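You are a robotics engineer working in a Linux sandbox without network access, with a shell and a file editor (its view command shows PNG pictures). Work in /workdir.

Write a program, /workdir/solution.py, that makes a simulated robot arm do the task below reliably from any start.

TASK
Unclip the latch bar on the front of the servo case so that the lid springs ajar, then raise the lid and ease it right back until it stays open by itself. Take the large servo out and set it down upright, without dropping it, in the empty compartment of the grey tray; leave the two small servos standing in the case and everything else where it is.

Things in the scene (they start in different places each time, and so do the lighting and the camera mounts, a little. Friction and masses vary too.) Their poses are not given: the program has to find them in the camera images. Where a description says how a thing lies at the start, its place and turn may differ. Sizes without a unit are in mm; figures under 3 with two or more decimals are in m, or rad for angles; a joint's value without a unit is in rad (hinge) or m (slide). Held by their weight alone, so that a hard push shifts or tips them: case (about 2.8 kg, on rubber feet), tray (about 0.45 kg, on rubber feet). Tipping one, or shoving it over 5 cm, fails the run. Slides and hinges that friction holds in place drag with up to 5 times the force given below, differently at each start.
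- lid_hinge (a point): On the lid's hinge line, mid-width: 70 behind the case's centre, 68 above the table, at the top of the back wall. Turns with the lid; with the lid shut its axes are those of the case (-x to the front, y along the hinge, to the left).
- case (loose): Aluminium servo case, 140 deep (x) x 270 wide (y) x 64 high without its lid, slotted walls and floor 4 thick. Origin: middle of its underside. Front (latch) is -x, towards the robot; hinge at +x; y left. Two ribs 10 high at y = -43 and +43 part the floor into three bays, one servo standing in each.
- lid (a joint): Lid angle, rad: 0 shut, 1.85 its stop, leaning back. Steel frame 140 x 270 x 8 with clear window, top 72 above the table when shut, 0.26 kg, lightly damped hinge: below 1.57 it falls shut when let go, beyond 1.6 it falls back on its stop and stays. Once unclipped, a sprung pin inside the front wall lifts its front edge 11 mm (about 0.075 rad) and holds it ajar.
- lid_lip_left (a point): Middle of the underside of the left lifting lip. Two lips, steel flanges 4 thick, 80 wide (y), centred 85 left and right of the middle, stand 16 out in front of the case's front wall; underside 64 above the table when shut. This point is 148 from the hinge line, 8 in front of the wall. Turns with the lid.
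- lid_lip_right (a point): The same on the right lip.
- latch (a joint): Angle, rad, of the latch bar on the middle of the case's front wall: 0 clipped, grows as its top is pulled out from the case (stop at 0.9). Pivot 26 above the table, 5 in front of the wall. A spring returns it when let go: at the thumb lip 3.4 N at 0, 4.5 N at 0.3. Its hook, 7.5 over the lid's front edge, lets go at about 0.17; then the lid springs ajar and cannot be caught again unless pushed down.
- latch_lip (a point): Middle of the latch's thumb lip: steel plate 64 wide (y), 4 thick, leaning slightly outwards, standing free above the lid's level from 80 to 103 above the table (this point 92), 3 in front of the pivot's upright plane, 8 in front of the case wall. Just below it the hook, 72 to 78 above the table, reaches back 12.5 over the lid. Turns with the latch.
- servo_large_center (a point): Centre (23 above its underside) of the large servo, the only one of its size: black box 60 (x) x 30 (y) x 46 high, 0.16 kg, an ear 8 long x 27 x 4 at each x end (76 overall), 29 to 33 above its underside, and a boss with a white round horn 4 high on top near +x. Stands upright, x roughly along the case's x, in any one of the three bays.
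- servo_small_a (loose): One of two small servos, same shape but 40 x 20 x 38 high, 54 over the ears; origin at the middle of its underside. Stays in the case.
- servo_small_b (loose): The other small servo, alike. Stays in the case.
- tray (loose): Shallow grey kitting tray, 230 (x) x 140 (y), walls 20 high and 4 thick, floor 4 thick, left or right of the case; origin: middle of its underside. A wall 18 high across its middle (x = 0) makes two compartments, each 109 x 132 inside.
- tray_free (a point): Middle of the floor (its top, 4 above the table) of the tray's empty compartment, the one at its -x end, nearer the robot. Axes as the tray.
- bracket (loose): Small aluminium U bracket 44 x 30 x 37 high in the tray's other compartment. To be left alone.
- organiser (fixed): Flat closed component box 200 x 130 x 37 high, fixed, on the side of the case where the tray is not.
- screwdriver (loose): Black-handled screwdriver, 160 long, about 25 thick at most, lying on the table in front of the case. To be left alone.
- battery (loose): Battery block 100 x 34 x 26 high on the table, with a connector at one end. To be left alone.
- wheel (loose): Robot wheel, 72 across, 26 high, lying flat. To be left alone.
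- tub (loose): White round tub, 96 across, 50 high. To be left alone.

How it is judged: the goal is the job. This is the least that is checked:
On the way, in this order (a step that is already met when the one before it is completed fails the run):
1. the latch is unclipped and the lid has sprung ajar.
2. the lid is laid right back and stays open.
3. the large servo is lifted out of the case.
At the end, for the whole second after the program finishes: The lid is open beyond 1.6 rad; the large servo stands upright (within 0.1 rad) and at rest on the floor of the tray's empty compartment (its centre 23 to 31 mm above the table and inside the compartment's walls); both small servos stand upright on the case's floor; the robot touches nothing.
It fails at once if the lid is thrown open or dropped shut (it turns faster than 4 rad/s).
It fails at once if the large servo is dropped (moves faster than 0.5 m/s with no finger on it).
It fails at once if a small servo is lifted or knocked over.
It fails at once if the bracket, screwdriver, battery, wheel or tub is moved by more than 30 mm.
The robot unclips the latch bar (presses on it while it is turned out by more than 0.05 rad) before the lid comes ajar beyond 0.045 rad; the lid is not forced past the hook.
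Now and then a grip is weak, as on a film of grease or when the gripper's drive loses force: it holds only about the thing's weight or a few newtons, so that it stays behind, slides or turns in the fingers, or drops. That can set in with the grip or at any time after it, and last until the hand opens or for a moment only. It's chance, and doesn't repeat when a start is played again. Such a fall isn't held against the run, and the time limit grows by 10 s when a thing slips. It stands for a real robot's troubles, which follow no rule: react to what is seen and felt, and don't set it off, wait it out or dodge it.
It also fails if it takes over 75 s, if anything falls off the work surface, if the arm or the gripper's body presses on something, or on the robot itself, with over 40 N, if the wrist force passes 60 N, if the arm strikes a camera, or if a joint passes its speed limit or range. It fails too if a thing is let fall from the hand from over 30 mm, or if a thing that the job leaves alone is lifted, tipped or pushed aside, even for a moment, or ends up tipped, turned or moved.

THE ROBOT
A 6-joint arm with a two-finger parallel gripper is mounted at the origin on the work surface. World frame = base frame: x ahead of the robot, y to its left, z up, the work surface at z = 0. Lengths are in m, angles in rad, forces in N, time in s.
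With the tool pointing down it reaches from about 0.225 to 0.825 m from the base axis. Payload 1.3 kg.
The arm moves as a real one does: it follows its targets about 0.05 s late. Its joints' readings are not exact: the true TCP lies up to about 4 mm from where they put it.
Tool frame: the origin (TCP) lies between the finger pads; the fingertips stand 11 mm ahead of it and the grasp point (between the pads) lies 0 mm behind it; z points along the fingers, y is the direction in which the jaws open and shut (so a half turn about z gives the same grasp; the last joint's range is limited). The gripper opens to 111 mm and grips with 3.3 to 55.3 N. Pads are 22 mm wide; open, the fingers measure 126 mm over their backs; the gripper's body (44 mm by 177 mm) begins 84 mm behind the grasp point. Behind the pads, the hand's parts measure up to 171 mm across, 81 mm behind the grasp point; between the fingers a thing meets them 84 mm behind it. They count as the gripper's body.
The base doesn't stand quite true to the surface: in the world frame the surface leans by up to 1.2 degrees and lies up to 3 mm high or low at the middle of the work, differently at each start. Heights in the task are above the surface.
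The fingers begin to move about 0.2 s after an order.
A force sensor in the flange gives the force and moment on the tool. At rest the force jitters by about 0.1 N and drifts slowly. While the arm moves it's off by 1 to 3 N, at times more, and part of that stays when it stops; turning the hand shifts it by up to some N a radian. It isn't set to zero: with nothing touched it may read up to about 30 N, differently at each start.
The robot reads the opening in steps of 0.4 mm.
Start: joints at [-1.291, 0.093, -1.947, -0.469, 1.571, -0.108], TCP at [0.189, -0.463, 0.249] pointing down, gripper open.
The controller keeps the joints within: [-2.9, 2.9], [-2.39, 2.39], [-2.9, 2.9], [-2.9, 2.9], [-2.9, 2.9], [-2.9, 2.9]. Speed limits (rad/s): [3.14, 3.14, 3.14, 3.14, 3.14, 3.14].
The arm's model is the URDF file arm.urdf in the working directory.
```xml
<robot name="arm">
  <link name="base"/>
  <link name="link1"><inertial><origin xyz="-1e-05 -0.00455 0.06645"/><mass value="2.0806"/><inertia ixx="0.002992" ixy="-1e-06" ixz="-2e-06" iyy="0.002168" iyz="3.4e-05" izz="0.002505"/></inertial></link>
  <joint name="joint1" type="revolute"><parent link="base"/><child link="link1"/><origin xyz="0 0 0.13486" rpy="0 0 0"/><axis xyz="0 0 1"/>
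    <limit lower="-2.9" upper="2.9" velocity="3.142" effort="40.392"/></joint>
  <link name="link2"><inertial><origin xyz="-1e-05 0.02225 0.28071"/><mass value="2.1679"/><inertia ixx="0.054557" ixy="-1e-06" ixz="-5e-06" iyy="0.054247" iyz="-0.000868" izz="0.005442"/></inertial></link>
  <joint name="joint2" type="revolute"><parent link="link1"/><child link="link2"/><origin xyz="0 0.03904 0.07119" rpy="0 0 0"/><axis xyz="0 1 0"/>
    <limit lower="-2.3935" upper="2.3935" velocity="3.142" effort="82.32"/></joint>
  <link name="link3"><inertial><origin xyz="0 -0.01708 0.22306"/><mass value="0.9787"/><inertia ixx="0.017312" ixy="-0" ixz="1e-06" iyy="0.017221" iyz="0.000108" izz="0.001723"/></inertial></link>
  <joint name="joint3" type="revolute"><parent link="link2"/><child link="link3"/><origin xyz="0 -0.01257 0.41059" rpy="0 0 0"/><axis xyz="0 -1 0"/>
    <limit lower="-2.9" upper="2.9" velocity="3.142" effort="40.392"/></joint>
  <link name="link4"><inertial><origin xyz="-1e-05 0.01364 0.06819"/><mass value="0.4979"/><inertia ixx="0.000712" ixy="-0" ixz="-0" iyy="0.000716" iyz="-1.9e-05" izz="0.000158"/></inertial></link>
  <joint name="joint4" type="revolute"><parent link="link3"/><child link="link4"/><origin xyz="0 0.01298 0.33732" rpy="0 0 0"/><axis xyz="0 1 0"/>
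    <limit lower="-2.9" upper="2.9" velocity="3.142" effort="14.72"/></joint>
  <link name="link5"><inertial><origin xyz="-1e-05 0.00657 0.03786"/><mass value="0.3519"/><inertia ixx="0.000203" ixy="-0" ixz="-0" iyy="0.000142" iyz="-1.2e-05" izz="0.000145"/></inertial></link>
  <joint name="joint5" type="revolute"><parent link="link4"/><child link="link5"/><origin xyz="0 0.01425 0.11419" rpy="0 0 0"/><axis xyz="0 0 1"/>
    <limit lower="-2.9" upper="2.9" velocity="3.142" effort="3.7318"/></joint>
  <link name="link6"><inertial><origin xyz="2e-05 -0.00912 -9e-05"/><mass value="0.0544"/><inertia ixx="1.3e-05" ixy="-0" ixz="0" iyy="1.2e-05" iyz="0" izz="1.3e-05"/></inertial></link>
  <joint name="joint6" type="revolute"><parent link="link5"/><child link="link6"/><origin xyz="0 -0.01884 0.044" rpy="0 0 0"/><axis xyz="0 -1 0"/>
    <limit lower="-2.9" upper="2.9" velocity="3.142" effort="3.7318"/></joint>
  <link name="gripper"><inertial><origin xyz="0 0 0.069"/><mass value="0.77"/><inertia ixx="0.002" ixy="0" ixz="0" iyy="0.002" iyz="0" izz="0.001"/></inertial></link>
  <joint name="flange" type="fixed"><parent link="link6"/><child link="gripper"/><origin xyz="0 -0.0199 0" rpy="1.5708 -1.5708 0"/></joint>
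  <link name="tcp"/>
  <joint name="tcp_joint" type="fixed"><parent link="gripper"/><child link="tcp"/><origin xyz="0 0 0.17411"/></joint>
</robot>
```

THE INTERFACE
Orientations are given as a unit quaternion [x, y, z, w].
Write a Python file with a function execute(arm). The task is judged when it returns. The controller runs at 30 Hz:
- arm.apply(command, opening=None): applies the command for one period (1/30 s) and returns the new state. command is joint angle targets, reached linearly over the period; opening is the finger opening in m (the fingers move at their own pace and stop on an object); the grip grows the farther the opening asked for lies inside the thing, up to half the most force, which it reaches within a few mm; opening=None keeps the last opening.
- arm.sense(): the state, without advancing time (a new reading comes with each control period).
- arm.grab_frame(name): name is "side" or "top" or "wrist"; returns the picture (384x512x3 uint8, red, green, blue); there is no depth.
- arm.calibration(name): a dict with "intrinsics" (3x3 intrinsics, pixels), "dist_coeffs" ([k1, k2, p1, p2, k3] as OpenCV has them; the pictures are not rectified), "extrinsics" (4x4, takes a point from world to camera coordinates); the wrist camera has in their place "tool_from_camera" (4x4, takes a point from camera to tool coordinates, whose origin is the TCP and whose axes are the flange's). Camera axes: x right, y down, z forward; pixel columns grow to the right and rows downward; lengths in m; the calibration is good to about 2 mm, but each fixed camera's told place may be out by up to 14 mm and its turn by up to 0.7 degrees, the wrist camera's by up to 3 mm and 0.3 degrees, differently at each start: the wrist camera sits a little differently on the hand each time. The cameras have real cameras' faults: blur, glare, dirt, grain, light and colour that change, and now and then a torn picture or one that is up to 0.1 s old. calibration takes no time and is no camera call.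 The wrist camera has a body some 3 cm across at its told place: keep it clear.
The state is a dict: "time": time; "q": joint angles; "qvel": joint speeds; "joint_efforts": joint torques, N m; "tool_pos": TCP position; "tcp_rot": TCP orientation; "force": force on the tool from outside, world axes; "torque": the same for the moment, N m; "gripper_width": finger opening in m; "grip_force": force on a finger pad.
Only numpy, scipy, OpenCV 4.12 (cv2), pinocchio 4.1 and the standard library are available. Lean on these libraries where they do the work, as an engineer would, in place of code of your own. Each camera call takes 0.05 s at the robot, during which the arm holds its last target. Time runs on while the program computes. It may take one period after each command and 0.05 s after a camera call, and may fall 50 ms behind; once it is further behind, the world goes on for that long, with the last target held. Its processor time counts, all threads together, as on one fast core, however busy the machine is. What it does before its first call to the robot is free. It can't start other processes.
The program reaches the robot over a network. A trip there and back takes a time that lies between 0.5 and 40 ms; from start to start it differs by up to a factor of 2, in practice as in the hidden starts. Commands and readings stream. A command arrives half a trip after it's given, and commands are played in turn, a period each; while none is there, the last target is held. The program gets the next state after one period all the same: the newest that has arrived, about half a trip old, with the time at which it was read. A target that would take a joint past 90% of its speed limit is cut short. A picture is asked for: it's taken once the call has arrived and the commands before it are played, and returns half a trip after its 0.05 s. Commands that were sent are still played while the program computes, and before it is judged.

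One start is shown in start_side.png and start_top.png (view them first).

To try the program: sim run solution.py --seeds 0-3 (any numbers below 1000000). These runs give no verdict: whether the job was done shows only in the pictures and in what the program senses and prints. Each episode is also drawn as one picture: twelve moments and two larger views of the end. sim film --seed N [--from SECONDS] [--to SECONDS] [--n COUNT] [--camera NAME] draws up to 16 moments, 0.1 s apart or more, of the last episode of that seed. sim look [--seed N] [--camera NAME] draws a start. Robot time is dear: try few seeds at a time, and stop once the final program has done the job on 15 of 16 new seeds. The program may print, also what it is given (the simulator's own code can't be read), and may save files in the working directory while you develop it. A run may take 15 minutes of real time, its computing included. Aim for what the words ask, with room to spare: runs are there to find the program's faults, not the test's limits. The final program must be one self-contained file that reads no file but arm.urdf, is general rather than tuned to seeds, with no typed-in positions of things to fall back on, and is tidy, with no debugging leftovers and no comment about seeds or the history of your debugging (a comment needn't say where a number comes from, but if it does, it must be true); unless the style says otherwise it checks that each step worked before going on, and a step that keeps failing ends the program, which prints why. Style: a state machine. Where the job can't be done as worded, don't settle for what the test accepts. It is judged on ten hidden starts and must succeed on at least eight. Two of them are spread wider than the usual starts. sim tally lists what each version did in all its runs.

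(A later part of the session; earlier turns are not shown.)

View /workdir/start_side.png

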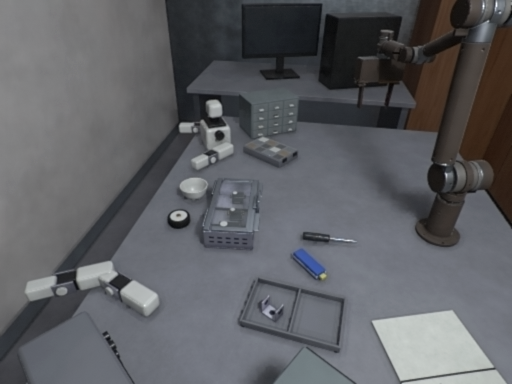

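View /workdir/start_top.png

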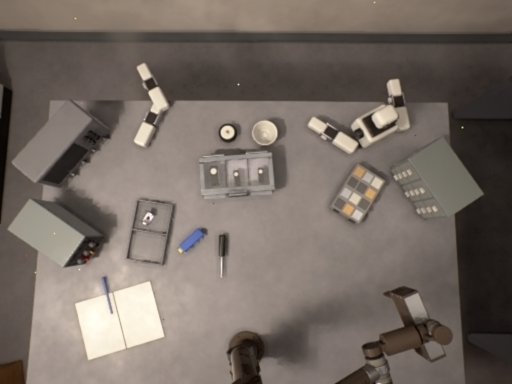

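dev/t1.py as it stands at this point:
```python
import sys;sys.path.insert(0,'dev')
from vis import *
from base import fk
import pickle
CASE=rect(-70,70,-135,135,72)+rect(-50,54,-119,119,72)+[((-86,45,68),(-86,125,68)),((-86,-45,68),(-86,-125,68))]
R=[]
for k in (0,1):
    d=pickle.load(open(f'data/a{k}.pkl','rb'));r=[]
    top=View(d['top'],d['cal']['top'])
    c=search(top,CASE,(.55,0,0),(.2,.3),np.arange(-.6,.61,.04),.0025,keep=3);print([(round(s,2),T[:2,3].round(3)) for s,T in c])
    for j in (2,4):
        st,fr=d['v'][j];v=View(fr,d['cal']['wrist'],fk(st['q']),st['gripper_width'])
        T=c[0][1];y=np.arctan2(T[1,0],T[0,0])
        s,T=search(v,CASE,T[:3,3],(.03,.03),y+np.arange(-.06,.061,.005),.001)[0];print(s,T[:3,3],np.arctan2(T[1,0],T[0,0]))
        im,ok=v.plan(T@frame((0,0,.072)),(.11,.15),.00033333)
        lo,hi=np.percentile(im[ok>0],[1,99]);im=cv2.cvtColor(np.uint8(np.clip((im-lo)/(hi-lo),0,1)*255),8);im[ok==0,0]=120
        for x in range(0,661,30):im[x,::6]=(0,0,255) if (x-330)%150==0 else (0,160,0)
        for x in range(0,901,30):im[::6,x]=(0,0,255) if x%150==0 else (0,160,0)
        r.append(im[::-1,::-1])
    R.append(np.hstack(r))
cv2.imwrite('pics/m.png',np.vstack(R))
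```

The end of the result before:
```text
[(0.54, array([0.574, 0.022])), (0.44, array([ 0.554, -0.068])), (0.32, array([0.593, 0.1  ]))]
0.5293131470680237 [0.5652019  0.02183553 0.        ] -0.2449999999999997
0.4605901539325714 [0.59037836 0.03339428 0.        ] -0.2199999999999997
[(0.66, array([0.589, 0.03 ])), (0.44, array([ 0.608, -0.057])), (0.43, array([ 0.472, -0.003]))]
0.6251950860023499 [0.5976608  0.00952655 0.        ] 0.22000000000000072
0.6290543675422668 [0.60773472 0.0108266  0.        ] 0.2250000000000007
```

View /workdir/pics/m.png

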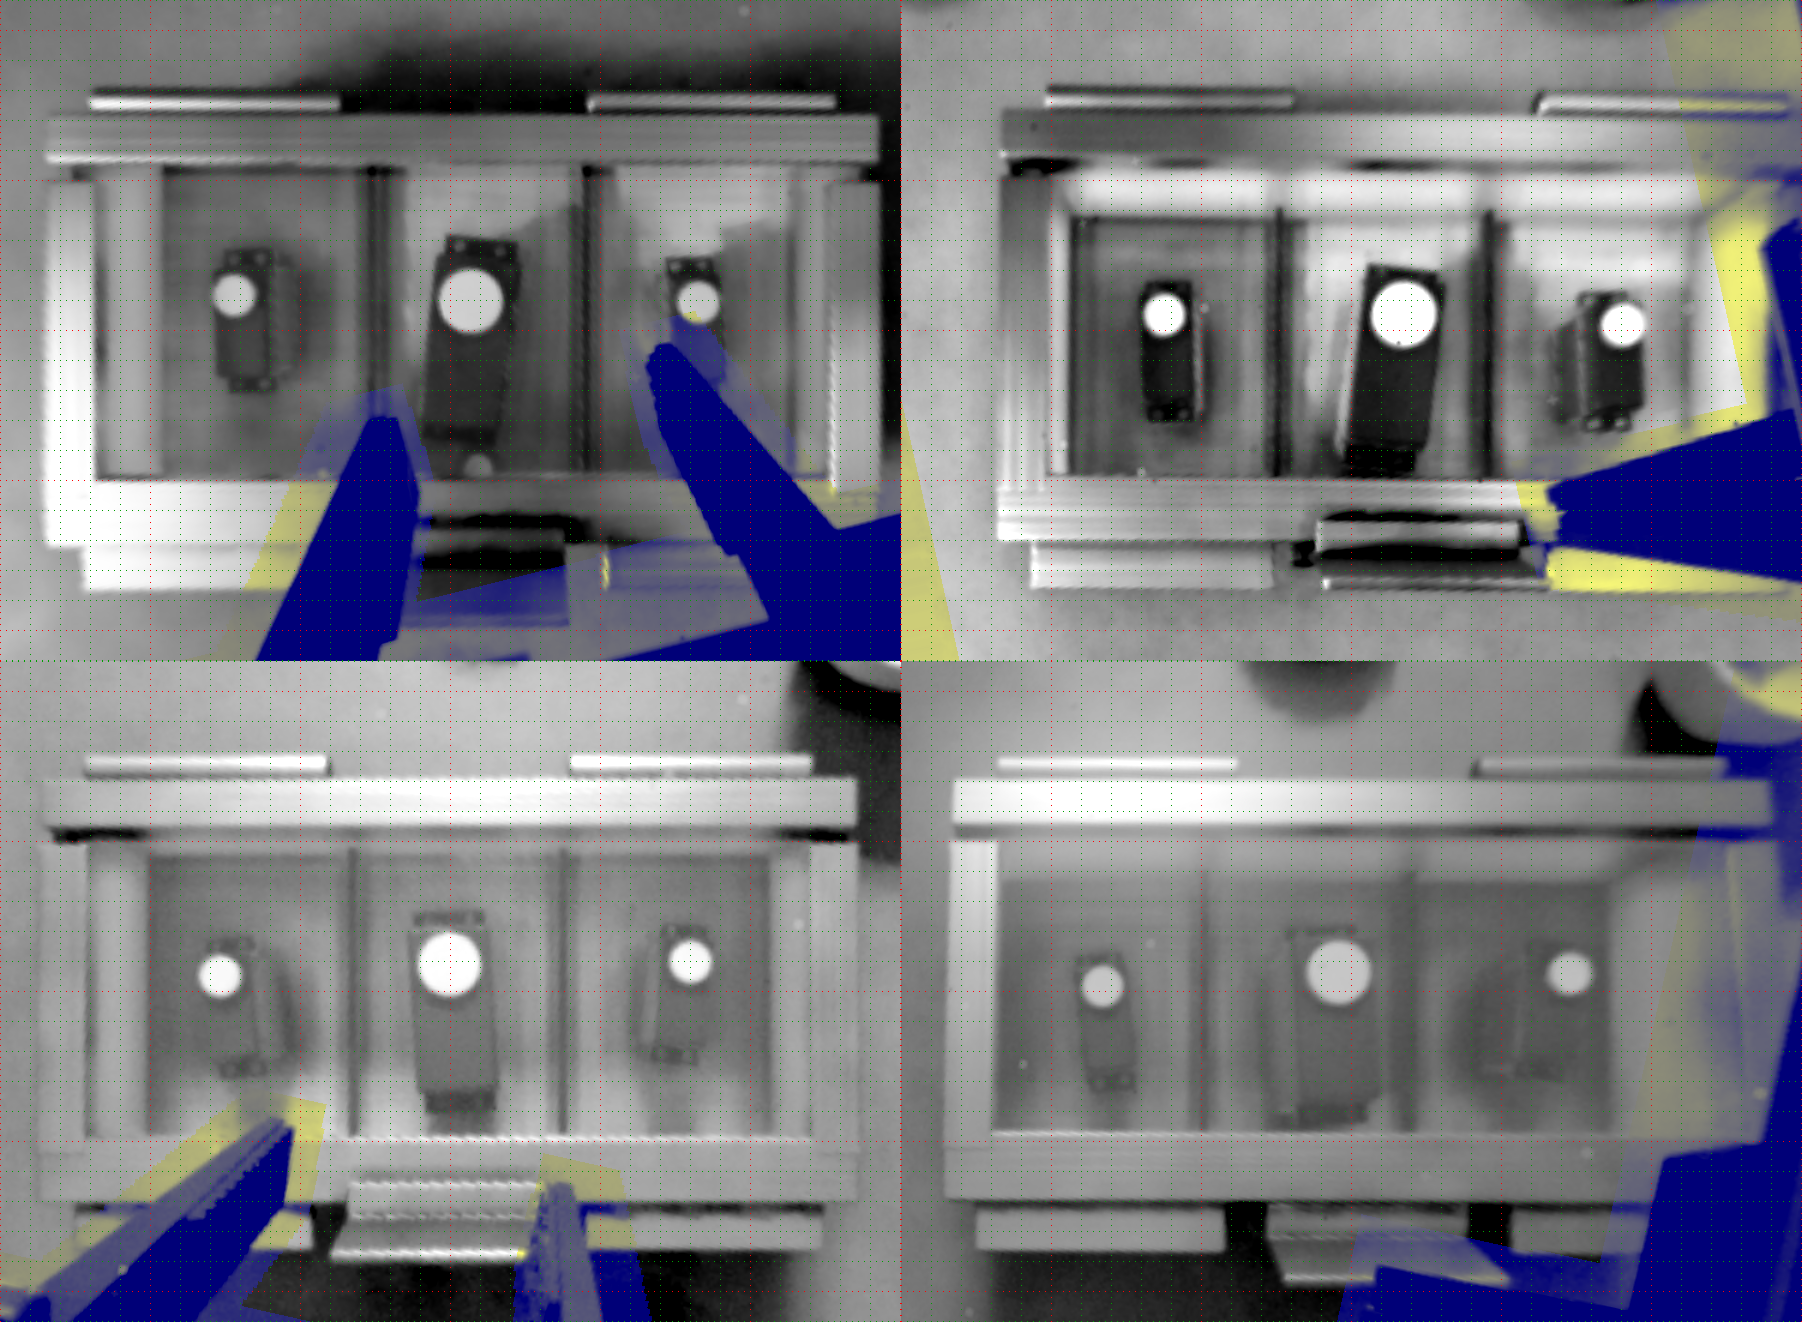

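```bash
cd /workdir; cat > dev/a_head.py <<'E'
"""Unclip the servo case, lay its lid back and move the large servo to the tray.

The job is a state machine (class Job). Things are found by matching their edges
to the pictures: roughly with the top camera, closely with the wrist camera.
Heights that matter are felt with the wrist force sensor.
Models of things are in mm in their own frames; everything else is in m, rad, N, s.
"""
import cv2
import numpy as np
import pinocchio as pin
from scipy.ndimage import map_coordinates
from scipy.optimize import least_squares
from scipy.spatial.transform import Rotation

cv2.setNumThreads(1)

MM = 1e-3
PERIOD = 1 / 30


class StepFailed(Exception):
    """A step did not work; `resume` names the state to go on with (default: the same)."""

    def __init__(self, why, resume=None):
        super().__init__(why)
        self.resume = resume


# ---------------------------------------------------------------- geometry

def frame(pos=(0, 0, 0), rotvec=(0, 0, 0)):
    pose = np.eye(4)
    pose[:3, :3] = Rotation.from_rotvec(rotvec).as_matrix()
    pose[:3, 3] = pos
    return pose


def moved(pose, points):
    return np.asarray(points) @ pose[:3, :3].T + pose[:3, 3]


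def shifted(pose, offset):
    """The pose, displaced along the world's axes."""
    return frame(offset) @ pose


def heading(pose):
    return np.arctan2(pose[1, 0], pose[0, 0])


def hand_pose(pos, lean=0.0, spin=0.0):
    """Tool pointing down, its tips swung towards +x by `lean`, turned about itself by `spin`.

    Without spin the jaws lie along y and the camera is on the +x side.
    """
    return frame(pos, (0, -lean, 0)) @ frame(rotvec=(np.pi, 0, 0)) @ frame(rotvec=(0, 0, spin))


def rectangle(x0, x1, y0, y1, z):
    return [((x0, y0, z), (x0, y1, z)), ((x1, y0, z), (x1, y1, z)),
            ((x0, y0, z), (x1, y0, z)), ((x0, y1, z), (x1, y1, z))]


def corners(low, high):
    return np.array(np.meshgrid(*zip(low, high))).reshape(3, -1).T * MM


def pieces(edges, length):
    """Cuts edges (mm) into pieces (m) of about the given length."""
    cut = []
    for a, b in np.array(edges, float) * MM:
        marks = np.linspace(a, b, max(1, round(np.linalg.norm(b - a) / length)) + 1)
        cut += zip(marks[:-1], marks[1:])
    return np.array(cut)


# ---------------------------------------------------------------- the things

HINGE = np.array([70, 0, 68]) * MM
LID_AJAR, LID_STOP = 0.075, 1.85
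LID_EDGES = (rectangle(-70, 70, -135, 135, 72) + rectangle(-49, 54, -119, 119, 72)
             + [((-86, 45, 68), (-86, 125, 68)), ((-86, -45, 68), (-86, -125, 68))])
TRAY_EDGES = (rectangle(-115, 115, -70, 70, 20) + rectangle(-111, -2, -66, 66, 20)
              + rectangle(2, 111, -66, 66, 20))
TRAY_FREE = np.array([-56.5, 0, 4]) * MM
FINGERTIP = 11 * MM


def lid_turn(angle):
    """Takes points of the shut lid, in the case's frame, to the lid opened by `angle`."""
    return frame(HINGE, (0, angle, 0)) @ frame(-HINGE)


def hand_boxes(opening):
    """Boxes (mm, tool frame) around the parts of the hand that the wrist camera sees."""
    gap = opening / MM / 2
    return [((-11, gap, -84), (11, gap + 10, 11)), ((-11, -gap - 10, -84), (11, -gap, 11)),
            ((-22, -gap - 42, -100), (20, gap + 42, -79)), ((-60, -160, -125), (24, 160, -84))]

E
cat > dev/b_vis.py <<'E'

# ---------------------------------------------------------------- vision

class View:
    """A cleaned, undistorted grey picture with its camera's pose and a mask of what is usable."""

    def __init__(self, frames, calibration, tool=None, opening=None):
        grey = np.median(np.array(frames, np.float32).mean(axis=3), axis=0)
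        ring = np.ones((3, 3), np.uint8)
        ring[1, 1] = 0
        grey = np.clip(grey, cv2.erode(grey, ring), cv2.dilate(grey, ring))  # stuck pixels
        self.intrinsics = np.array(calibration["intrinsics"])
        grey = cv2.undistort(grey, self.intrinsics, np.array(calibration["dist_coeffs"]))
        self.valid = np.zeros(grey.shape, np.uint8)
        self.valid[2:-2, 2:-2] = 1
        if tool is None:
            self.extrinsics = np.array(calibration["extrinsics"])
        else:
            self.extrinsics = np.linalg.inv(tool @ calibration["tool_from_camera"])
            for box in hand_boxes(opening):
                outline = self.project(moved(tool, corners(*box)))
                cv2.fillConvexPoly(self.valid, cv2.convexHull(np.int32(outline)), 0)
        self.valid = cv2.erode(self.valid, np.ones((9, 9), np.uint8))
        self.eye = np.linalg.inv(self.extrinsics)[:3, 3]
        # On a log scale an edge has the same contrast in any light.
        self.log = np.log(grey + 0.15 * np.median(grey[self.valid > 0]) + 2)

    def project(self, points):
        ray = moved(self.extrinsics, points) @ self.intrinsics.T
        return ray[..., :2] / ray[..., 2:]

    def sample(self, image, pixels, order=1):
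        return map_coordinates(image, [pixels[..., 1], pixels[..., 0]], order=order)

    def plan(self, plane, half, step):
        """The picture and mask redrawn on a plane: rows along its x, `half` cells each way."""
        cells = np.array([[0, step, -half[0] * step], [step, 0, -half[1] * step], [0, 0, 1]])
        warp = self.intrinsics @ (self.extrinsics @ plane)[:3][:, [0, 1, 3]] @ cells
        size = (2 * half[1] + 1, 2 * half[0] + 1)
        return (cv2.warpPerspective(self.log, warp, size, borderMode=cv2.BORDER_REPLICATE,
                                    flags=cv2.WARP_INVERSE_MAP | cv2.INTER_LINEAR),
                cv2.warpPerspective(self.valid, warp, size, flags=cv2.WARP_INVERSE_MAP))

    def steps_across(self, segments, reach):
        """Brightness steps across world segments, up to `reach` pixels to either side.

        Returns which segments are in sight, and for those their normals in the picture,
        the offsets tried and the size of the step at each offset.
        """
        ends = self.project(segments)
        along = ends[:, 1] - ends[:, 0]
        length = np.linalg.norm(along, axis=1, keepdims=True)
        normals = along[:, ::-1] * (1, -1) / np.maximum(length, 1e-6)
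        line = ends[:, :1] + np.linspace(0.05, 0.95, 10)[:, None] * along[:, None]
        seen = self.sample(self.valid, line, 0).all(axis=1) & (length[:, 0] > 2)
        offsets = np.arange(-reach - 0.75, reach + 0.76, 0.25)
        grid = line[seen, None] + offsets[:, None, None] * normals[seen, None, None]
        profile = self.sample(self.log, grid).mean(axis=2)
        return seen, normals[seen], offsets[3:-3], np.abs(profile[:, 6:] - profile[:, :-6])


def search(view, edges, centre, reach, yaws, step, keep=1):
    """Best matches [(score, pose)] of a flat, right-angled outline around `centre`."""
    parts = pieces(edges, 0.04)
    middles = parts.mean(axis=1)
    along_x = (np.abs(parts[:, 1, 0] - parts[:, 0, 0]) > 1e-6).astype(int)
    cells = np.round(middles[:, :2] / step).astype(int)
    rim = np.abs(cells).max(axis=0)
    run = int(0.036 / step) | 1
    found = []
    for yaw in yaws:
        pose = frame(centre, (0, 0, yaw))
        half = np.int32(np.abs(pose[:2, :2]) @ reach / step)
        image, valid = view.plan(shifted(pose, (0, 0, np.median(middles[:, 2]))), half + rim, step)
        image = cv2.GaussianBlur(image, (0, 0), 0.7)
        slopes = [cv2.Sobel(image, -1, k, 1 - k, scale=1 / 8) * valid for k in (0, 1)]
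        evidence = []
        for k, window in enumerate([(run, 1), (1, run)]):
            across = np.abs(cv2.blur(slopes[k], window))
            evidence.append(across / (across + 2 * cv2.blur(np.abs(slopes[1 - k]), window) + 0.008))
        score = sum(evidence[k][i:i + 2 * half[0] + 1, j:j + 2 * half[1] + 1]
                    for (i, j), k in zip(cells + rim, along_x)) / len(cells)
        for _ in range(keep):
            _, best, _, (j, i) = cv2.minMaxLoc(score)
            found.append((best, pose @ frame(((i - half[0]) * step, (j - half[1]) * step, 0))))
            cv2.circle(score, (j, i), int(0.06 / step), 0, -1)
    distinct = []
    for score, pose in sorted(found, key=lambda match: -match[0]):
        if all(np.linalg.norm(pose[:3, 3] - other[:3, 3]) > 0.06 for _, other in distinct):
            distinct.append((score, pose))
    return distinct[:keep]


def edge_support(view, segments):
    """Share of the world segments in sight that lie on an edge of the picture."""
    seen, _, offsets, steps = view.steps_across(segments, 3)
    if seen.sum() < 4:
        return 0.0
    near = steps[:, np.abs(offsets) <= 0.75].max(axis=1)
    return float(np.mean(near / (near + np.median(steps, axis=1) + 0.02)))


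def refine(views, edges, start, spread):
    """Fits a pose to edges; `spread` is how far each of its six values may be off at the start."""
    parts = pieces(edges, 0.016)

    def posed(change):
        return start @ frame(change[:3], change[3:])

    def misfit(change, matches):
        pose = posed(change)
        errors = [weight * ((view.project(moved(pose, points)) - pixels) * normals).sum(axis=1)
                  for view, points, pixels, normals, weight in matches]
        return np.concatenate(errors + [0.5 * change / spread])

    change = np.zeros(6)
    for reach in (5, 4, 3, 2, 2):
        matches = []
        for view in views:
            segments = moved(posed(change), parts)
            seen, normals, offsets, steps = view.steps_across(segments, reach)
            best = np.argmax(steps * np.exp(-0.5 * (offsets / reach) ** 2), axis=1)
            size = steps[np.arange(len(best)), best]
            pixels = view.project(segments[seen].mean(axis=1)) + offsets[best, None] * normals
            matches.append((view, parts[seen].mean(axis=1), pixels, normals, size / (size + 0.04)))
        change = least_squares(misfit, change, args=(matches,), loss="cauchy", f_scale=reach / 4,
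                               x_scale=spread, max_nfev=8).x
    return posed(change)

E
cat > dev/t2.py <<'E'
exec(open('dev/a_head.py').read()+open('dev/b_vis.py').read())
import pickle,time,glob
d=pickle.load(open('data/a0.pkl','rb'));R=[]
for f in [f'pics/look_{i}.png' for i in range(7,19)]+['start_top.png']:
    im=cv2.imread(f);t=time.process_time();v=View([im],d['cal']['top'])
    c=search(v,LID_EDGES,(.58,0,0),(.2,.25),np.arange(-.8,.81,.04),.0025,keep=3)
    tr=search(v,TRAY_EDGES,(.53,0,0),(.22,.55),np.arange(-.9,.91,.04),.002,keep=3)
    print(f,round(time.process_time()-t,2),[(round(s,2),T[:2,3].round(2).tolist(),round(float(heading(T)),2)) for s,T in c[:2]],[(round(s,2),T[:2,3].round(2).tolist(),round(float(heading(T)),2)) for s,T in tr])
    for E,T in((LID_EDGES,c[0][1]),(TRAY_EDGES,tr[0][1])):
        for a,b in v.project(moved(T,np.array(E)*MM)):cv2.line(im,np.int32(a),np.int32(b),(0,0,255))
    R.append(im[100:300])
cv2.imwrite('pics/m.png',np.vstack([np.hstack(R[i:i+3]) for i in range(0,12,3)]))
E
python dev/t2.py
```

View /workdir/pics/m.png

```text
pics/look_7.png 2.86 [(0.55, [0.58, 0.02], -0.24), (0.44, [0.55, -0.07], -0.28)] [(0.64, [0.55, -0.44], 0.14), (0.6, [0.14, 0.41], 0.3), (0.6, [0.57, 0.46], -0.54)]
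pics/look_8.png 2.24 [(0.66, [0.6, 0.0], 0.24), (0.45, [0.49, -0.02], 0.24)] [(0.65, [0.48, -0.46], -0.06), (0.61, [0.12, 0.38], 0.3), (0.54, [0.55, 0.42], 0.34)]
pics/look_9.png 1.77 [(0.55, [0.59, 0.07], -0.2), (0.45, [0.57, -0.02], -0.24)] [(0.59, [0.14, 0.41], 0.26), (0.58, [0.43, -0.43], -0.3), (0.57, [0.62, 0.36], -0.58)]
pics/look_10.png 1.53 [(0.63, [0.6, -0.03], 0.0), (0.52, [0.59, -0.12], 0.0)] [(0.66, [0.51, -0.37], -0.26), (0.58, [0.19, 0.38], 0.26), (0.56, [0.6, 0.35], -0.18)]
pics/look_11.png 1.61 [(0.54, [0.63, 0.05], -0.24), (0.45, [0.62, -0.04], -0.2)] [(0.64, [0.52, -0.38], -0.22), (0.61, [0.16, 0.38], 0.26), (0.53, [0.51, 0.32], 0.34)]
pics/look_12.png 1.6 [(0.56, [0.53, 0.12], -0.12), (0.45, [0.54, 0.2], -0.12)] [(0.72, [0.56, 0.41], -0.3), (0.61, [0.13, 0.39], 0.3), (0.6, [0.45, -0.32], -0.5)]
pics/look_13.png 1.49 [(0.56, [0.59, -0.04], -0.08), (0.41, [0.58, -0.13], -0.04)] [(0.7, [0.54, 0.38], -0.14), (0.58, [0.15, 0.4], 0.3), (0.55, [0.55, -0.45], 0.06)]
pics/look_14.png 1.6 [(0.59, [0.62, 0.06], -0.2), (0.49, [0.6, -0.03], -0.2)] [(0.65, [0.51, -0.33], 0.14), (0.63, [0.16, 0.39], 0.26), (0.61, [0.47, 0.28], -0.54)]
pics/look_15.png 1.67 [(0.62, [0.63, 0.12], 0.12), (0.49, [0.63, 0.02], 0.04)] [(0.66, [0.6, 0.41], -0.1), (0.59, [0.16, 0.42], 0.26), (0.57, [0.53, -0.45], -0.18)]
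pics/look_16.png 1.43 [(0.58, [0.54, 0.03], 0.12), (0.43, [0.54, -0.04], 0.16)] [(0.74, [0.56, 0.4], 0.26), (0.54, [0.12, 0.38], 0.3), (0.53, [0.41, -0.49], -0.74)]
pics/look_17.png 2.28 [(0.54, [0.59, 0.02], -0.2), (0.44, [0.57, -0.05], -0.2)] [(0.61, [0.61, -0.29], 0.14), (0.58, [0.17, 0.4], 0.26), (0.56, [0.57, 0.43], 0.06)]
pics/look_18.png 2.51 [(0.53, [0.64, -0.13], -0.24), (0.45, [0.6, -0.21], -0.2)] [(0.55, [0.51, -0.48], -0.42), (0.54, [0.42, 0.39], -0.22), (0.4, [0.61, -0.52], -0.42)]
start_top.png 2.63 [(0.61, [0.67, 0.03], 0.08), (0.44, [0.67, -0.04], 0.08)] [(0.69, [0.46, 0.35], -0.18), (0.62, [0.6, -0.42], -0.58), (0.56, [0.18, 0.39], 0.3)]
```

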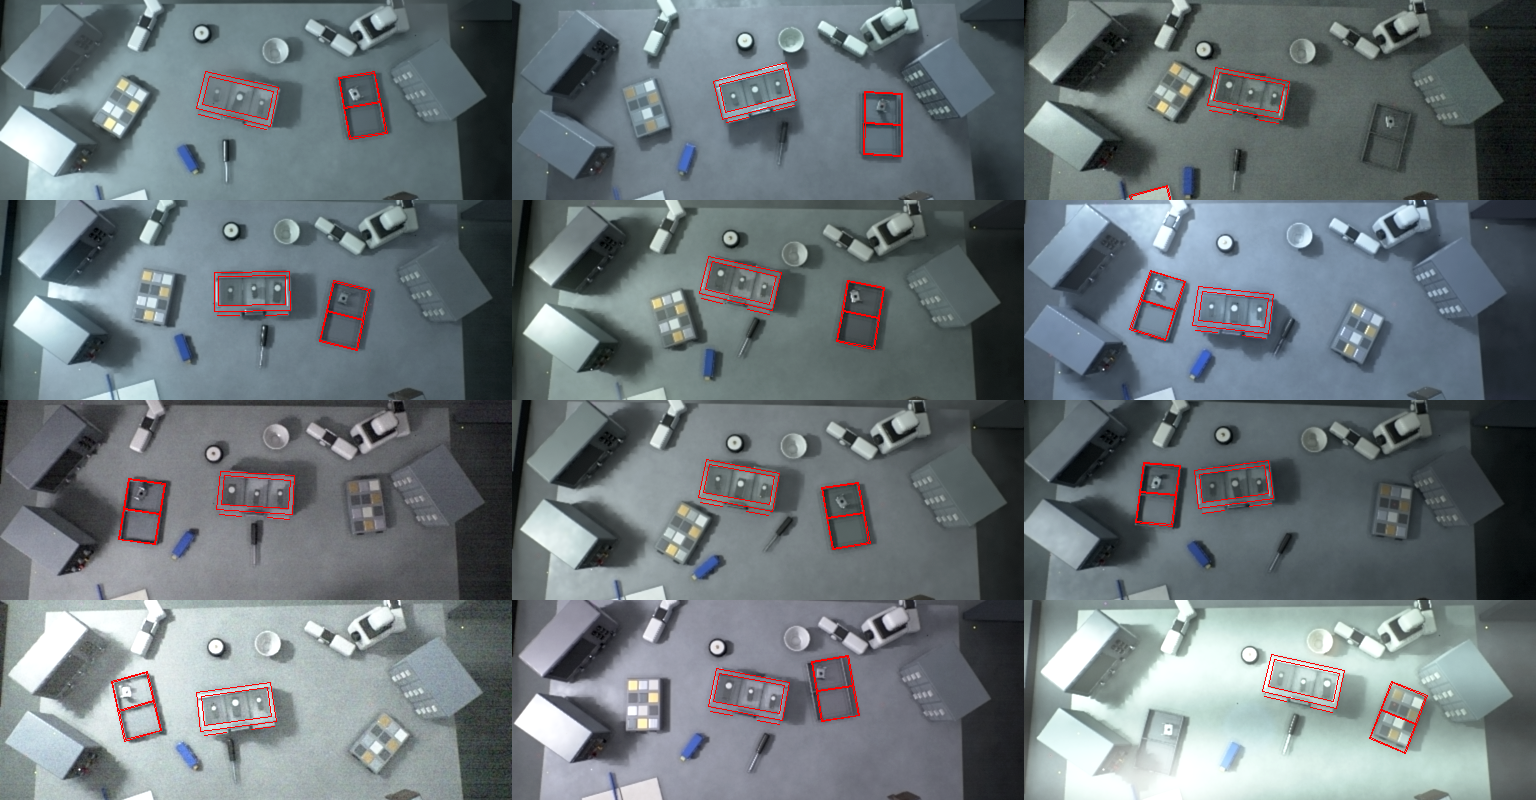

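```bash
cd /workdir; python - <<'E'
s=open('dev/b_vis.py').read()
s=s.replace('''def search(view, edges, centre, reach, yaws, step, keep=1):
    """Best matches [(score, pose)] of a flat, right-angled outline around `centre`."""''','''def search(view, edges, centre, reach, yaws, step, keep=1, plain=None):
    """Best matches [(score, pose)] of a flat, right-angled outline within `reach` of `centre`.

    `plain` is a point of the model around which the picture should show no edges.
    """''')
s=s.replace('''        for _ in range(keep):
''','''        if plain is not None:
            busy = cv2.blur(cv2.magnitude(*[cv2.GaussianBlur(s, (0, 0), 1.2) for s in slopes]),
                            (int(0.07 / step),) * 2)
            i, j = np.int32(plain[:2] / step) + rim
            score -= 0.4 * (busy / (busy + 0.03))[i:i + score.shape[0], j:j + score.shape[1]]
        x, y = np.ogrid[-half[0]:half[0] + 1, -half[1]:half[1] + 1]
        for k in (0, 1):
            score[np.abs(pose[k, 0] * x + pose[k, 1] * y) > reach[k] / step] = 0
        for _ in range(keep):
''')
open('dev/b_vis.py','w').write(s)
s=open('dev/t2.py').read()
s=s.replace("(.53,0,0),(.22,.55),np.arange(-.9,.91,.04),.002,keep=3","(.53,0,0),(.22,.58),np.arange(-.8,.81,.05),.002,keep=3,plain=TRAY_FREE")
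open('dev/t2.py','w').write(s)
E
python dev/t2.py
cat > dev/c_robot.py <<'E'

# ---------------------------------------------------------------- the robot

def smooth(s):
    """Minimum-jerk progress from 0 to 1."""
    return s ** 3 * (10 - 15 * s + 6 * s * s)


def between(a, b, s):
    turn = Rotation.from_matrix(a[:3, :3].T @ b[:3, :3]).as_rotvec()
    pose = a @ frame(rotvec=s * turn)
    pose[:3, 3] = a[:3, 3] + s * (b[:3, 3] - a[:3, 3])
    return pose


class Robot:
    """Straight-line and force-guarded motion of the tool, and pictures."""

    JOINT_RANGE = np.array([2.88, 2.37, 2.88, 2.88, 2.88, 2.88])
    JOINT_SPEED = 1.9

    def __init__(self, arm):
        self.model = pin.buildModelFromUrdf("arm.urdf")
        self.data = self.model.createData()
        self.tcp = self.model.getFrameId("tcp")
        self.arm = arm
        self.state = arm.sense()
        self.q = np.array(self.state["q"])
        self.opening = self.state["gripper_width"]
        self.forces = [np.array(self.state["force"])]

    def forward(self, q):
        return pin.updateFramePlacement(self.model, self.data, self.tcp).homogeneous \
            if False else self._fk(q)

    def _fk(self, q):
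        pin.framesForwardKinematics(self.model, self.data, q)
        return self.data.oMf[self.tcp].homogeneous.copy()

    def inverse(self, pose, q):
        for _ in range(40):
            now = self.forward(q)
            error = np.r_[pose[:3, 3] - now[:3, 3], pin.log3(pose[:3, :3] @ now[:3, :3].T)]
            if np.linalg.norm(error) < 1e-5:
                if np.all(np.abs(q) < self.JOINT_RANGE):
                    return q
                break
            jacobian = pin.computeFrameJacobian(self.model, self.data, q, self.tcp,
                                                pin.LOCAL_WORLD_ALIGNED)
            step = np.linalg.lstsq(jacobian, error, rcond=1e-4)[0]
            q = q + step * min(1.0, 0.3 / np.abs(step).max())
        raise StepFailed(f"the arm cannot reach {np.round(pose[:3, 3], 3)}")

    @property
    def target(self):
        return self.forward(self.q)

    @property
    def tool(self):
        return self.forward(np.array(self.state["q"]))

    def force(self, periods=2):
        return np.mean(self.forces[-periods:], axis=0)

    def command(self, q):
        self.q = q
        self.state = self.arm.apply(q, self.opening)
        self.forces.append(np.array(self.state["force"]))

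    def wait(self, seconds):
        for _ in range(round(seconds / PERIOD)):
            self.command(self.q)

    def follow(self, path, seconds, watch=None):
        """Runs along path(s), s from 0 to 1, slower if the joints need it.

        The whole path is solved before the arm moves. watch(s) is called every period and
        ends the move by returning True, which is then the result.
        """
        marks = np.linspace(0, 1, 41)
        joints = [self.q]
        for s in marks[1:]:
            joints.append(self.inverse(path(s), joints[-1]))
        spline = CubicSpline(marks, joints)
        fastest = np.abs(np.diff(spline(smooth(marks)), axis=0)).max() * 40
        count = int(np.ceil(max(seconds, fastest / self.JOINT_SPEED) / PERIOD))
        for s in smooth(np.arange(1, count + 1) / count):
            self.command(spline(s))
            if watch is not None and watch(s):
                return True
        return False

    def move(self, goal, speed=0.3, watch=None):
        start = self.target
        distance = np.linalg.norm(goal[:3, 3] - start[:3, 3])
        turn = np.linalg.norm(pin.log3(start[:3, :3].T @ goal[:3, :3]))
        seconds = max(distance / speed, np.sqrt(distance / 0.25), np.sqrt(turn / 1.2), 0.25)
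        return self.follow(lambda s: between(start, goal, s), seconds, watch)

    def touch(self, direction, reach, limit=3.5, speed=0.012):
        """Creeps along `direction` until something pushes back; gives the tool's pose then."""
        self.wait(0.25)
        start, first = self.target, len(self.forces)
        for k in range(1, int(reach / speed / PERIOD) + 1):
            self.command(self.inverse(shifted(start, direction * k * speed * PERIOD), self.q))
            # The sensor drifts while the arm moves, so compare with a moment ago.
            before = np.median(self.forces[max(first - 4, len(self.forces) - 16):-4 + (k < 4)], axis=0)
            if (before - self.force(1)) @ direction > limit:
                return self.tool
        return None

    def set_opening(self, opening, patience=1.5):
        """Moves the fingers and waits until they stand still."""
        self.opening = opening
        self.wait(0.27)
        for _ in range(int(patience / 0.1)):
            width = self.state["gripper_width"]
            self.wait(0.1)
            if abs(self.state["gripper_width"] - width) < 0.5 * MM:
                break

    def look(self, camera="wrist", settle=0.4):
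        """Takes the median of three pictures, which drops a torn or stale one."""
        self.wait(settle)
        frames = [self.arm.grab_frame(camera) for _ in range(3)]
        self.command(self.q)
        calibration = self.arm.calibration(camera)
        if camera != "wrist":
            return View(frames, calibration)
        return View(frames, calibration, self.tool, self.state["gripper_width"])

E
python - <<'E'
s=open('/workdir/dev/c_robot.py').read()
s=s.replace('''        return pin.updateFramePlacement(self.model, self.data, self.tcp).homogeneous \\
            if False else self._fk(q)

    def _fk(self, q):
''','')
s=s.replace("self.forces[max(first - 4, len(self.forces) - 16):-4 + (k < 4)]","self.forces[-16:-3][-(k + 3):]").replace("start, first = self.target, len(self.forces)","start = self.target")
open('/workdir/dev/c_robot.py','w').write(s)
s=open('/workdir/dev/a_head.py').read()
s=s.replace("from scipy.ndimage","from scipy.interpolate import CubicSpline\nfrom scipy.ndimage")
open('/workdir/dev/a_head.py','w').write(s)
E
cat > dev/d_job.py <<'E'

# ---------------------------------------------------------------- the job

UP = np.array([0.0, 0.0, 1.0])
LOOK_LEAN = 0.27      # with this lean the wrist camera looks straight down
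LIP_LEAN = 0.58       # lean with which a finger gets under the lid's lip
LIP_Y = 85 * MM
TRAVEL_HEIGHT = 0.15  # the fingers clear the shut case and everything loose


def cage(angle, side):
    """Tool pose (case frame) and opening that keep the lid's lip loosely between the fingers.

    The lower finger carries the lid up; the upper one takes it past the vertical and lowers it.
    """
    lean = np.interp(angle, [0.35, 1.6], [LIP_LEAN, 0.05])
    depth = np.interp(angle, [LID_AJAR, 0.4, 0.7, 1.3], [20, 18, 18, 23]) * MM
    play = np.interp(angle, [LID_AJAR, 1.2], [14, 6]) * MM
    along = np.array([np.sin(lean), 0, -np.cos(lean)])
    across = np.array([np.cos(lean), 0, np.sin(lean)])
    section = pieces([((-86, 0, 64), (-20, 0, 64)), ((-86, 0, 68), (-70, 0, 68)),
                      ((-70, 0, 72), (-20, 0, 72))], 0.25 * MM)[:, 0]
    section = moved(lid_turn(angle), section)
    tip = section[0]
    held = ((section - tip) @ across)[(section - tip) @ along <= depth]
    opening = np.ptp(held) + play
    centre = tip + along * (depth - FINGERTIP) + across * (held.min() + opening / 2)
    return hand_pose(centre + (0, side * LIP_Y, 0), lean, side * np.pi / 2), opening


class Job:
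    """Each state does one step, checks it and names the next state."""

    TRIES = 4

    def __init__(self, arm):
        self.robot = Robot(arm)
        self.case = self.tray = None
        self.case_guesses = self.tray_guesses = []

    def run(self):
        state, failures = self.locate, {}
        while state is not None:
            print(f"{self.robot.state['time']:5.1f} s  {state.__name__}")
            try:
                state = state()
            except StepFailed as failure:
                failures[state] = failures.get(state, 0) + 1
                print(f"         {state.__name__} failed: {failure}")
                if failures[state] >= self.TRIES:
                    print(f"Giving up: {state.__name__} keeps failing ({failure}).")
                    return
                state = failure.resume or state
        print("Done.")

    def travel(self, goal):
        robot = self.robot
        robot.move(goal, speed=0.35)

    def look_down(self, pose, camera_at):
        """Puts the wrist camera at a point (mm) of a thing's frame, looking down, and looks."""
        hand = pose @ hand_pose((0, 0, 0), LOOK_LEAN)
        camera = self.robot.arm.calibration("wrist")["tool_from_camera"]
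        self.travel(shifted(hand, moved(pose, np.array(camera_at) * MM) - (hand @ camera)[:3, 3]))
        return self.robot.look()

    def locate(self):
        view = self.robot.look("top", settle=0)
        yaws = np.arange(-0.8, 0.81, 0.05)
        self.case_guesses = search(view, LID_EDGES, (0.58, 0, 0), (0.2, 0.28), yaws, 2.5 * MM, 2)
        self.tray_guesses = search(view, TRAY_EDGES, (0.53, 0, 0), (0.22, 0.58), yaws, 2 * MM, 4,
                                   TRAY_FREE)
        print([(round(s, 2), T[:2, 3].round(3)) for s, T in self.case_guesses + self.tray_guesses])
        self.robot.opening = 0.0
        return self.survey_tray

    def survey_tray(self):
        _, guess = self.tray_guesses.pop(0)
        view = self.look_down(guess, (-50, 0, 340))
        score, pose = search(view, TRAY_EDGES, guess[:3, 3], (0.045, 0.045),
                             heading(guess) + np.arange(-0.1, 0.101, 0.0125), 1.2 * MM, 1, TRAY_FREE)[0]
        self.tray = refine([view], TRAY_EDGES, pose, np.array([.01, .01, .005, .01, .01, .05]))
        print('tray', score, self.tray[:3, 3], edge_support(view, moved(self.tray, pieces(TRAY_EDGES, .02))))
        return self.survey_case

    def survey_case(self):
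        _, guess = self.case_guesses.pop(0)
        view = self.look_down(guess, (-25, 0, 330))
        score, pose = search(view, LID_EDGES, guess[:3, 3], (0.045, 0.045),
                             heading(guess) + np.arange(-0.1, 0.101, 0.01), 1.0 * MM)[0]
        spread = np.array([.01, .01, .008, .01, .01, .05])
        pose = refine([view], LID_EDGES, pose, spread)
        print('case', score, pose[:3, 3], Rotation.from_matrix(pose[:3, :3]).as_rotvec())
        close = self.look_down(pose, (-35, 0, 290))
        self.case = pose = refine([view, close], LID_EDGES, pose, spread)
        print('case', pose[:3, 3], Rotation.from_matrix(pose[:3, :3]).as_rotvec(), self.lid_scores(close))
        self.seen_case = pose
        return self.unclip

    def lid_scores(self, view):
        return [round(edge_support(view, moved(self.case @ lid_turn(a), pieces(LID_EDGES, .02))), 2) for a in (0, .04, LID_AJAR, .11, LID_STOP)]

    def unclip(self):
        robot, case = self.robot, self.case

        def at(x, y, tip_z):
            return case @ hand_pose(np.array([x, y, tip_z]) * MM + FINGERTIP * UP)

        robot.move(at(-55, 60, 112))
        robot.move(at(-55, 60, 80), speed=0.1)
        contact = robot.touch(-UP, 0.02)
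        error = contact[2, 3] - at(-55, 60, 72)[2, 3]
        print('lid height error', error)
        case = self.felt_case = shifted(case, error * UP)
        robot.move(at(-50, 60, 89))
        robot.move(at(-50, 0, 89))
        robot.move(at(-86, 0, 89), speed=0.03)
        robot.wait(0.3)
        robot.move(at(-74, 0, 92), speed=0.04)
        robot.move(at(-70, 0, 115))
        print(self.lid_scores(self.look_down(self.case, (-35, 0, 290))))
        return self.raise_lid

    def raise_lid(self):
        robot, case = self.robot, self.felt_case
        side = -np.sign(heading(case) - np.arctan2(case[1, 3], case[0, 3]))
        pose, robot.opening = cage(LID_AJAR, side)
        forward = case[:3, 0]
        robot.move(shifted(case @ pose, -0.03 * forward + 0.05 * UP))
        robot.move(shifted(case @ pose, -0.025 * forward - 0.003 * UP))
        robot.move(shifted(case @ pose, -0.003 * forward - 0.003 * UP))
        robot.look()
        contact = robot.touch(forward, 0.02)
        error = (contact[:3, 3] - (case @ pose)[:3, 3]) @ forward
        print('wall at', error, 'opening', robot.opening)
        robot.move(case @ pose)

        def angle(s):
            return LID_AJAR + s * (LID_STOP - 0.05 - LID_AJAR)

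        def watch(s):
            robot.opening = cage(angle(s), side)[1]

        robot.follow(lambda s: case @ cage(angle(s), side)[0], 4.5, watch)
        robot.look()
        for opening in np.linspace(robot.opening, 0.05, 20):
            robot.opening = opening
            robot.wait(PERIOD)
        robot.wait(0.3)
        robot.move(robot.target @ frame((0, 0, -0.045)))
        robot.move(shifted(robot.target, -0.12 * forward))
        robot.opening = 0.046
        print(self.lid_scores(self.look_down(self.case, (-20, 0, 330))))
        for y in (-86, 86):
            self.look_down(self.case, (0, y, 290))
        return None


def execute(arm):
    Job(arm).run()
E
cat > dev/rec.py <<'E'

_execute = execute
def execute(arm):
    import pickle, os, sys, traceback
    np.set_printoptions(precision=4, suppress=True)
    log = {'st': [], 'views': [], 'cal': {}}
    class A:
        def __getattr__(s, n): return getattr(arm, n)
        def apply(s, q, o=None):
            st = arm.apply(q, o); log['st'].append((np.array(q), o, st)); return st
    init = View.__init__
    def rec(self, frames, cal, tool=None, opening=None):
        log['views'].append((frames, cal, tool, opening, log['st'][-1][2]['time'])); init(self, frames, cal, tool, opening)
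    View.__init__ = rec
    job = Job(A())
    try: job.run()
    except Exception: traceback.print_exc(file=sys.stdout)
    View.__init__ = init
    log['job'] = {k: v for k, v in vars(job).items() if isinstance(v, np.ndarray)}
    name = 'data/r%03d_%d.pkl' % (len(os.listdir('data')), abs(log['st'][0][2]['force'][0]) * 1000)
    print(name); pickle.dump(log, open(name, 'wb'))
E
cat > dev/build.sh <<'E'
cd /workdir; cat dev/a_head.py dev/b_vis.py $(ls dev/b2_servo.py 2>/dev/null) dev/c_robot.py dev/d_job.py > solution.py; cat solution.py dev/rec.py > dev/run.py
E
sh dev/build.sh; python -c "
from solution import *
np.set_printoptions(precision=4,suppress=True)
for a in np.linspace(.075,1.8,12):
  p,o=cage(a,1);print(round(a,2),p[:3,3],round(o,4))
print(p)
"
```

```text
pics/look_7.png 2.19 [(0.55, [0.58, 0.02], -0.24), (0.44, [0.55, -0.07], -0.28)] [(0.58, [0.55, -0.44], 0.1), (0.39, [0.57, 0.46], -0.55), (0.35, [0.43, -0.45], 0.1)]
pics/look_8.png 1.59 [(0.66, [0.6, 0.0], 0.24), (0.45, [0.49, -0.02], 0.24)] [(0.59, [0.48, -0.46], -0.05), (0.39, [0.35, -0.46], -0.05), (0.36, [0.56, 0.41], 0.35)]
pics/look_9.png 1.43 [(0.55, [0.59, 0.07], -0.2), (0.45, [0.57, -0.02], -0.24)] [(0.52, [0.43, -0.43], -0.3), (0.39, [0.53, 0.42], -0.55), (0.35, [0.62, 0.36], -0.6)]
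pics/look_10.png 2.12 [(0.63, [0.6, -0.03], 0.0), (0.52, [0.59, -0.12], 0.0)] [(0.64, [0.52, -0.37], -0.25), (0.37, [0.4, -0.34], -0.25), (0.36, [0.6, 0.35], -0.2)]
pics/look_11.png 1.64 [(0.54, [0.63, 0.05], -0.24), (0.45, [0.62, -0.04], -0.2)] [(0.57, [0.52, -0.38], -0.25), (0.37, [0.41, -0.36], -0.25), (0.36, [0.4, 0.28], 0.3)]
pics/look_12.png 1.51 [(0.56, [0.53, 0.12], -0.12), (0.45, [0.54, 0.2], -0.12)] [(0.69, [0.56, 0.41], -0.3), (0.46, [0.45, 0.44], -0.3), (0.37, [0.46, -0.33], -0.5)]
pics/look_13.png 2.13 [(0.56, [0.59, -0.04], -0.08), (0.41, [0.58, -0.13], -0.04)] [(0.63, [0.54, 0.38], -0.1), (0.41, [0.42, 0.39], -0.1), (0.35, [0.55, -0.45], 0.05)]
pics/look_14.png 1.68 [(0.59, [0.62, 0.06], -0.2), (0.49, [0.6, -0.03], -0.2)] [(0.61, [0.51, -0.33], 0.15), (0.4, [0.46, 0.28], -0.55), (0.4, [0.37, 0.34], -0.55)]
pics/look_15.png 1.72 [(0.62, [0.63, 0.12], 0.12), (0.49, [0.63, 0.02], 0.04)] [(0.61, [0.6, 0.41], -0.1), (0.36, [0.42, -0.44], -0.2), (0.36, [0.53, -0.45], -0.2)]
pics/look_16.png 1.5 [(0.58, [0.54, 0.03], 0.12), (0.43, [0.54, -0.04], 0.16)] [(0.68, [0.56, 0.4], 0.25), (0.41, [0.45, 0.37], 0.25), (0.35, [0.42, -0.49], -0.75)]
pics/look_17.png 1.65 [(0.54, [0.59, 0.02], -0.2), (0.44, [0.57, -0.05], -0.2)] [(0.57, [0.61, -0.27], 0.15), (0.36, [0.57, 0.43], 0.05), (0.35, [0.5, -0.31], 0.15)]
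pics/look_18.png 2.16 [(0.53, [0.64, -0.13], -0.24), (0.45, [0.6, -0.21], -0.2)] [(0.5, [0.42, 0.38], -0.25), (0.35, [0.51, -0.48], -0.4), (0.32, [0.66, 0.56], -0.65)]
start_top.png 1.48 [(0.61, [0.67, 0.03], 0.08), (0.44, [0.67, -0.04], 0.08)] [(0.66, [0.47, 0.35], -0.15), (0.42, [0.6, -0.42], -0.6), (0.37, [0.36, 0.37], -0.2)]
0.08 [-0.0588  0.085   0.0827] 0.053
0.23 [-0.0608  0.085   0.1047] 0.0419
0.39 [-0.0576  0.085   0.1266] 0.0344
0.55 [-0.0487  0.085   0.1466] 0.0304
0.7 [-0.0366  0.085   0.1649] 0.0267
0.86 [-0.0208  0.085   0.18  ] 0.0239
1.02 [-0.0027  0.085   0.1924] 0.021
1.17 [0.0171 0.085  0.2017] 0.018
1.33 [0.0386 0.085  0.208 ] 0.0158
1.49 [0.0607 0.085  0.2118] 0.0141
1.64 [0.0825 0.085  0.2121] 0.0148
1.8 [0.1038 0.085  0.2089] 0.0164
[[ 0.     -0.9988  0.05    0.1038]
 [-1.     -0.     -0.      0.085 ]
 [ 0.     -0.05   -0.9988  0.2089]
 [ 0.      0.      0.      1.    ]]
```

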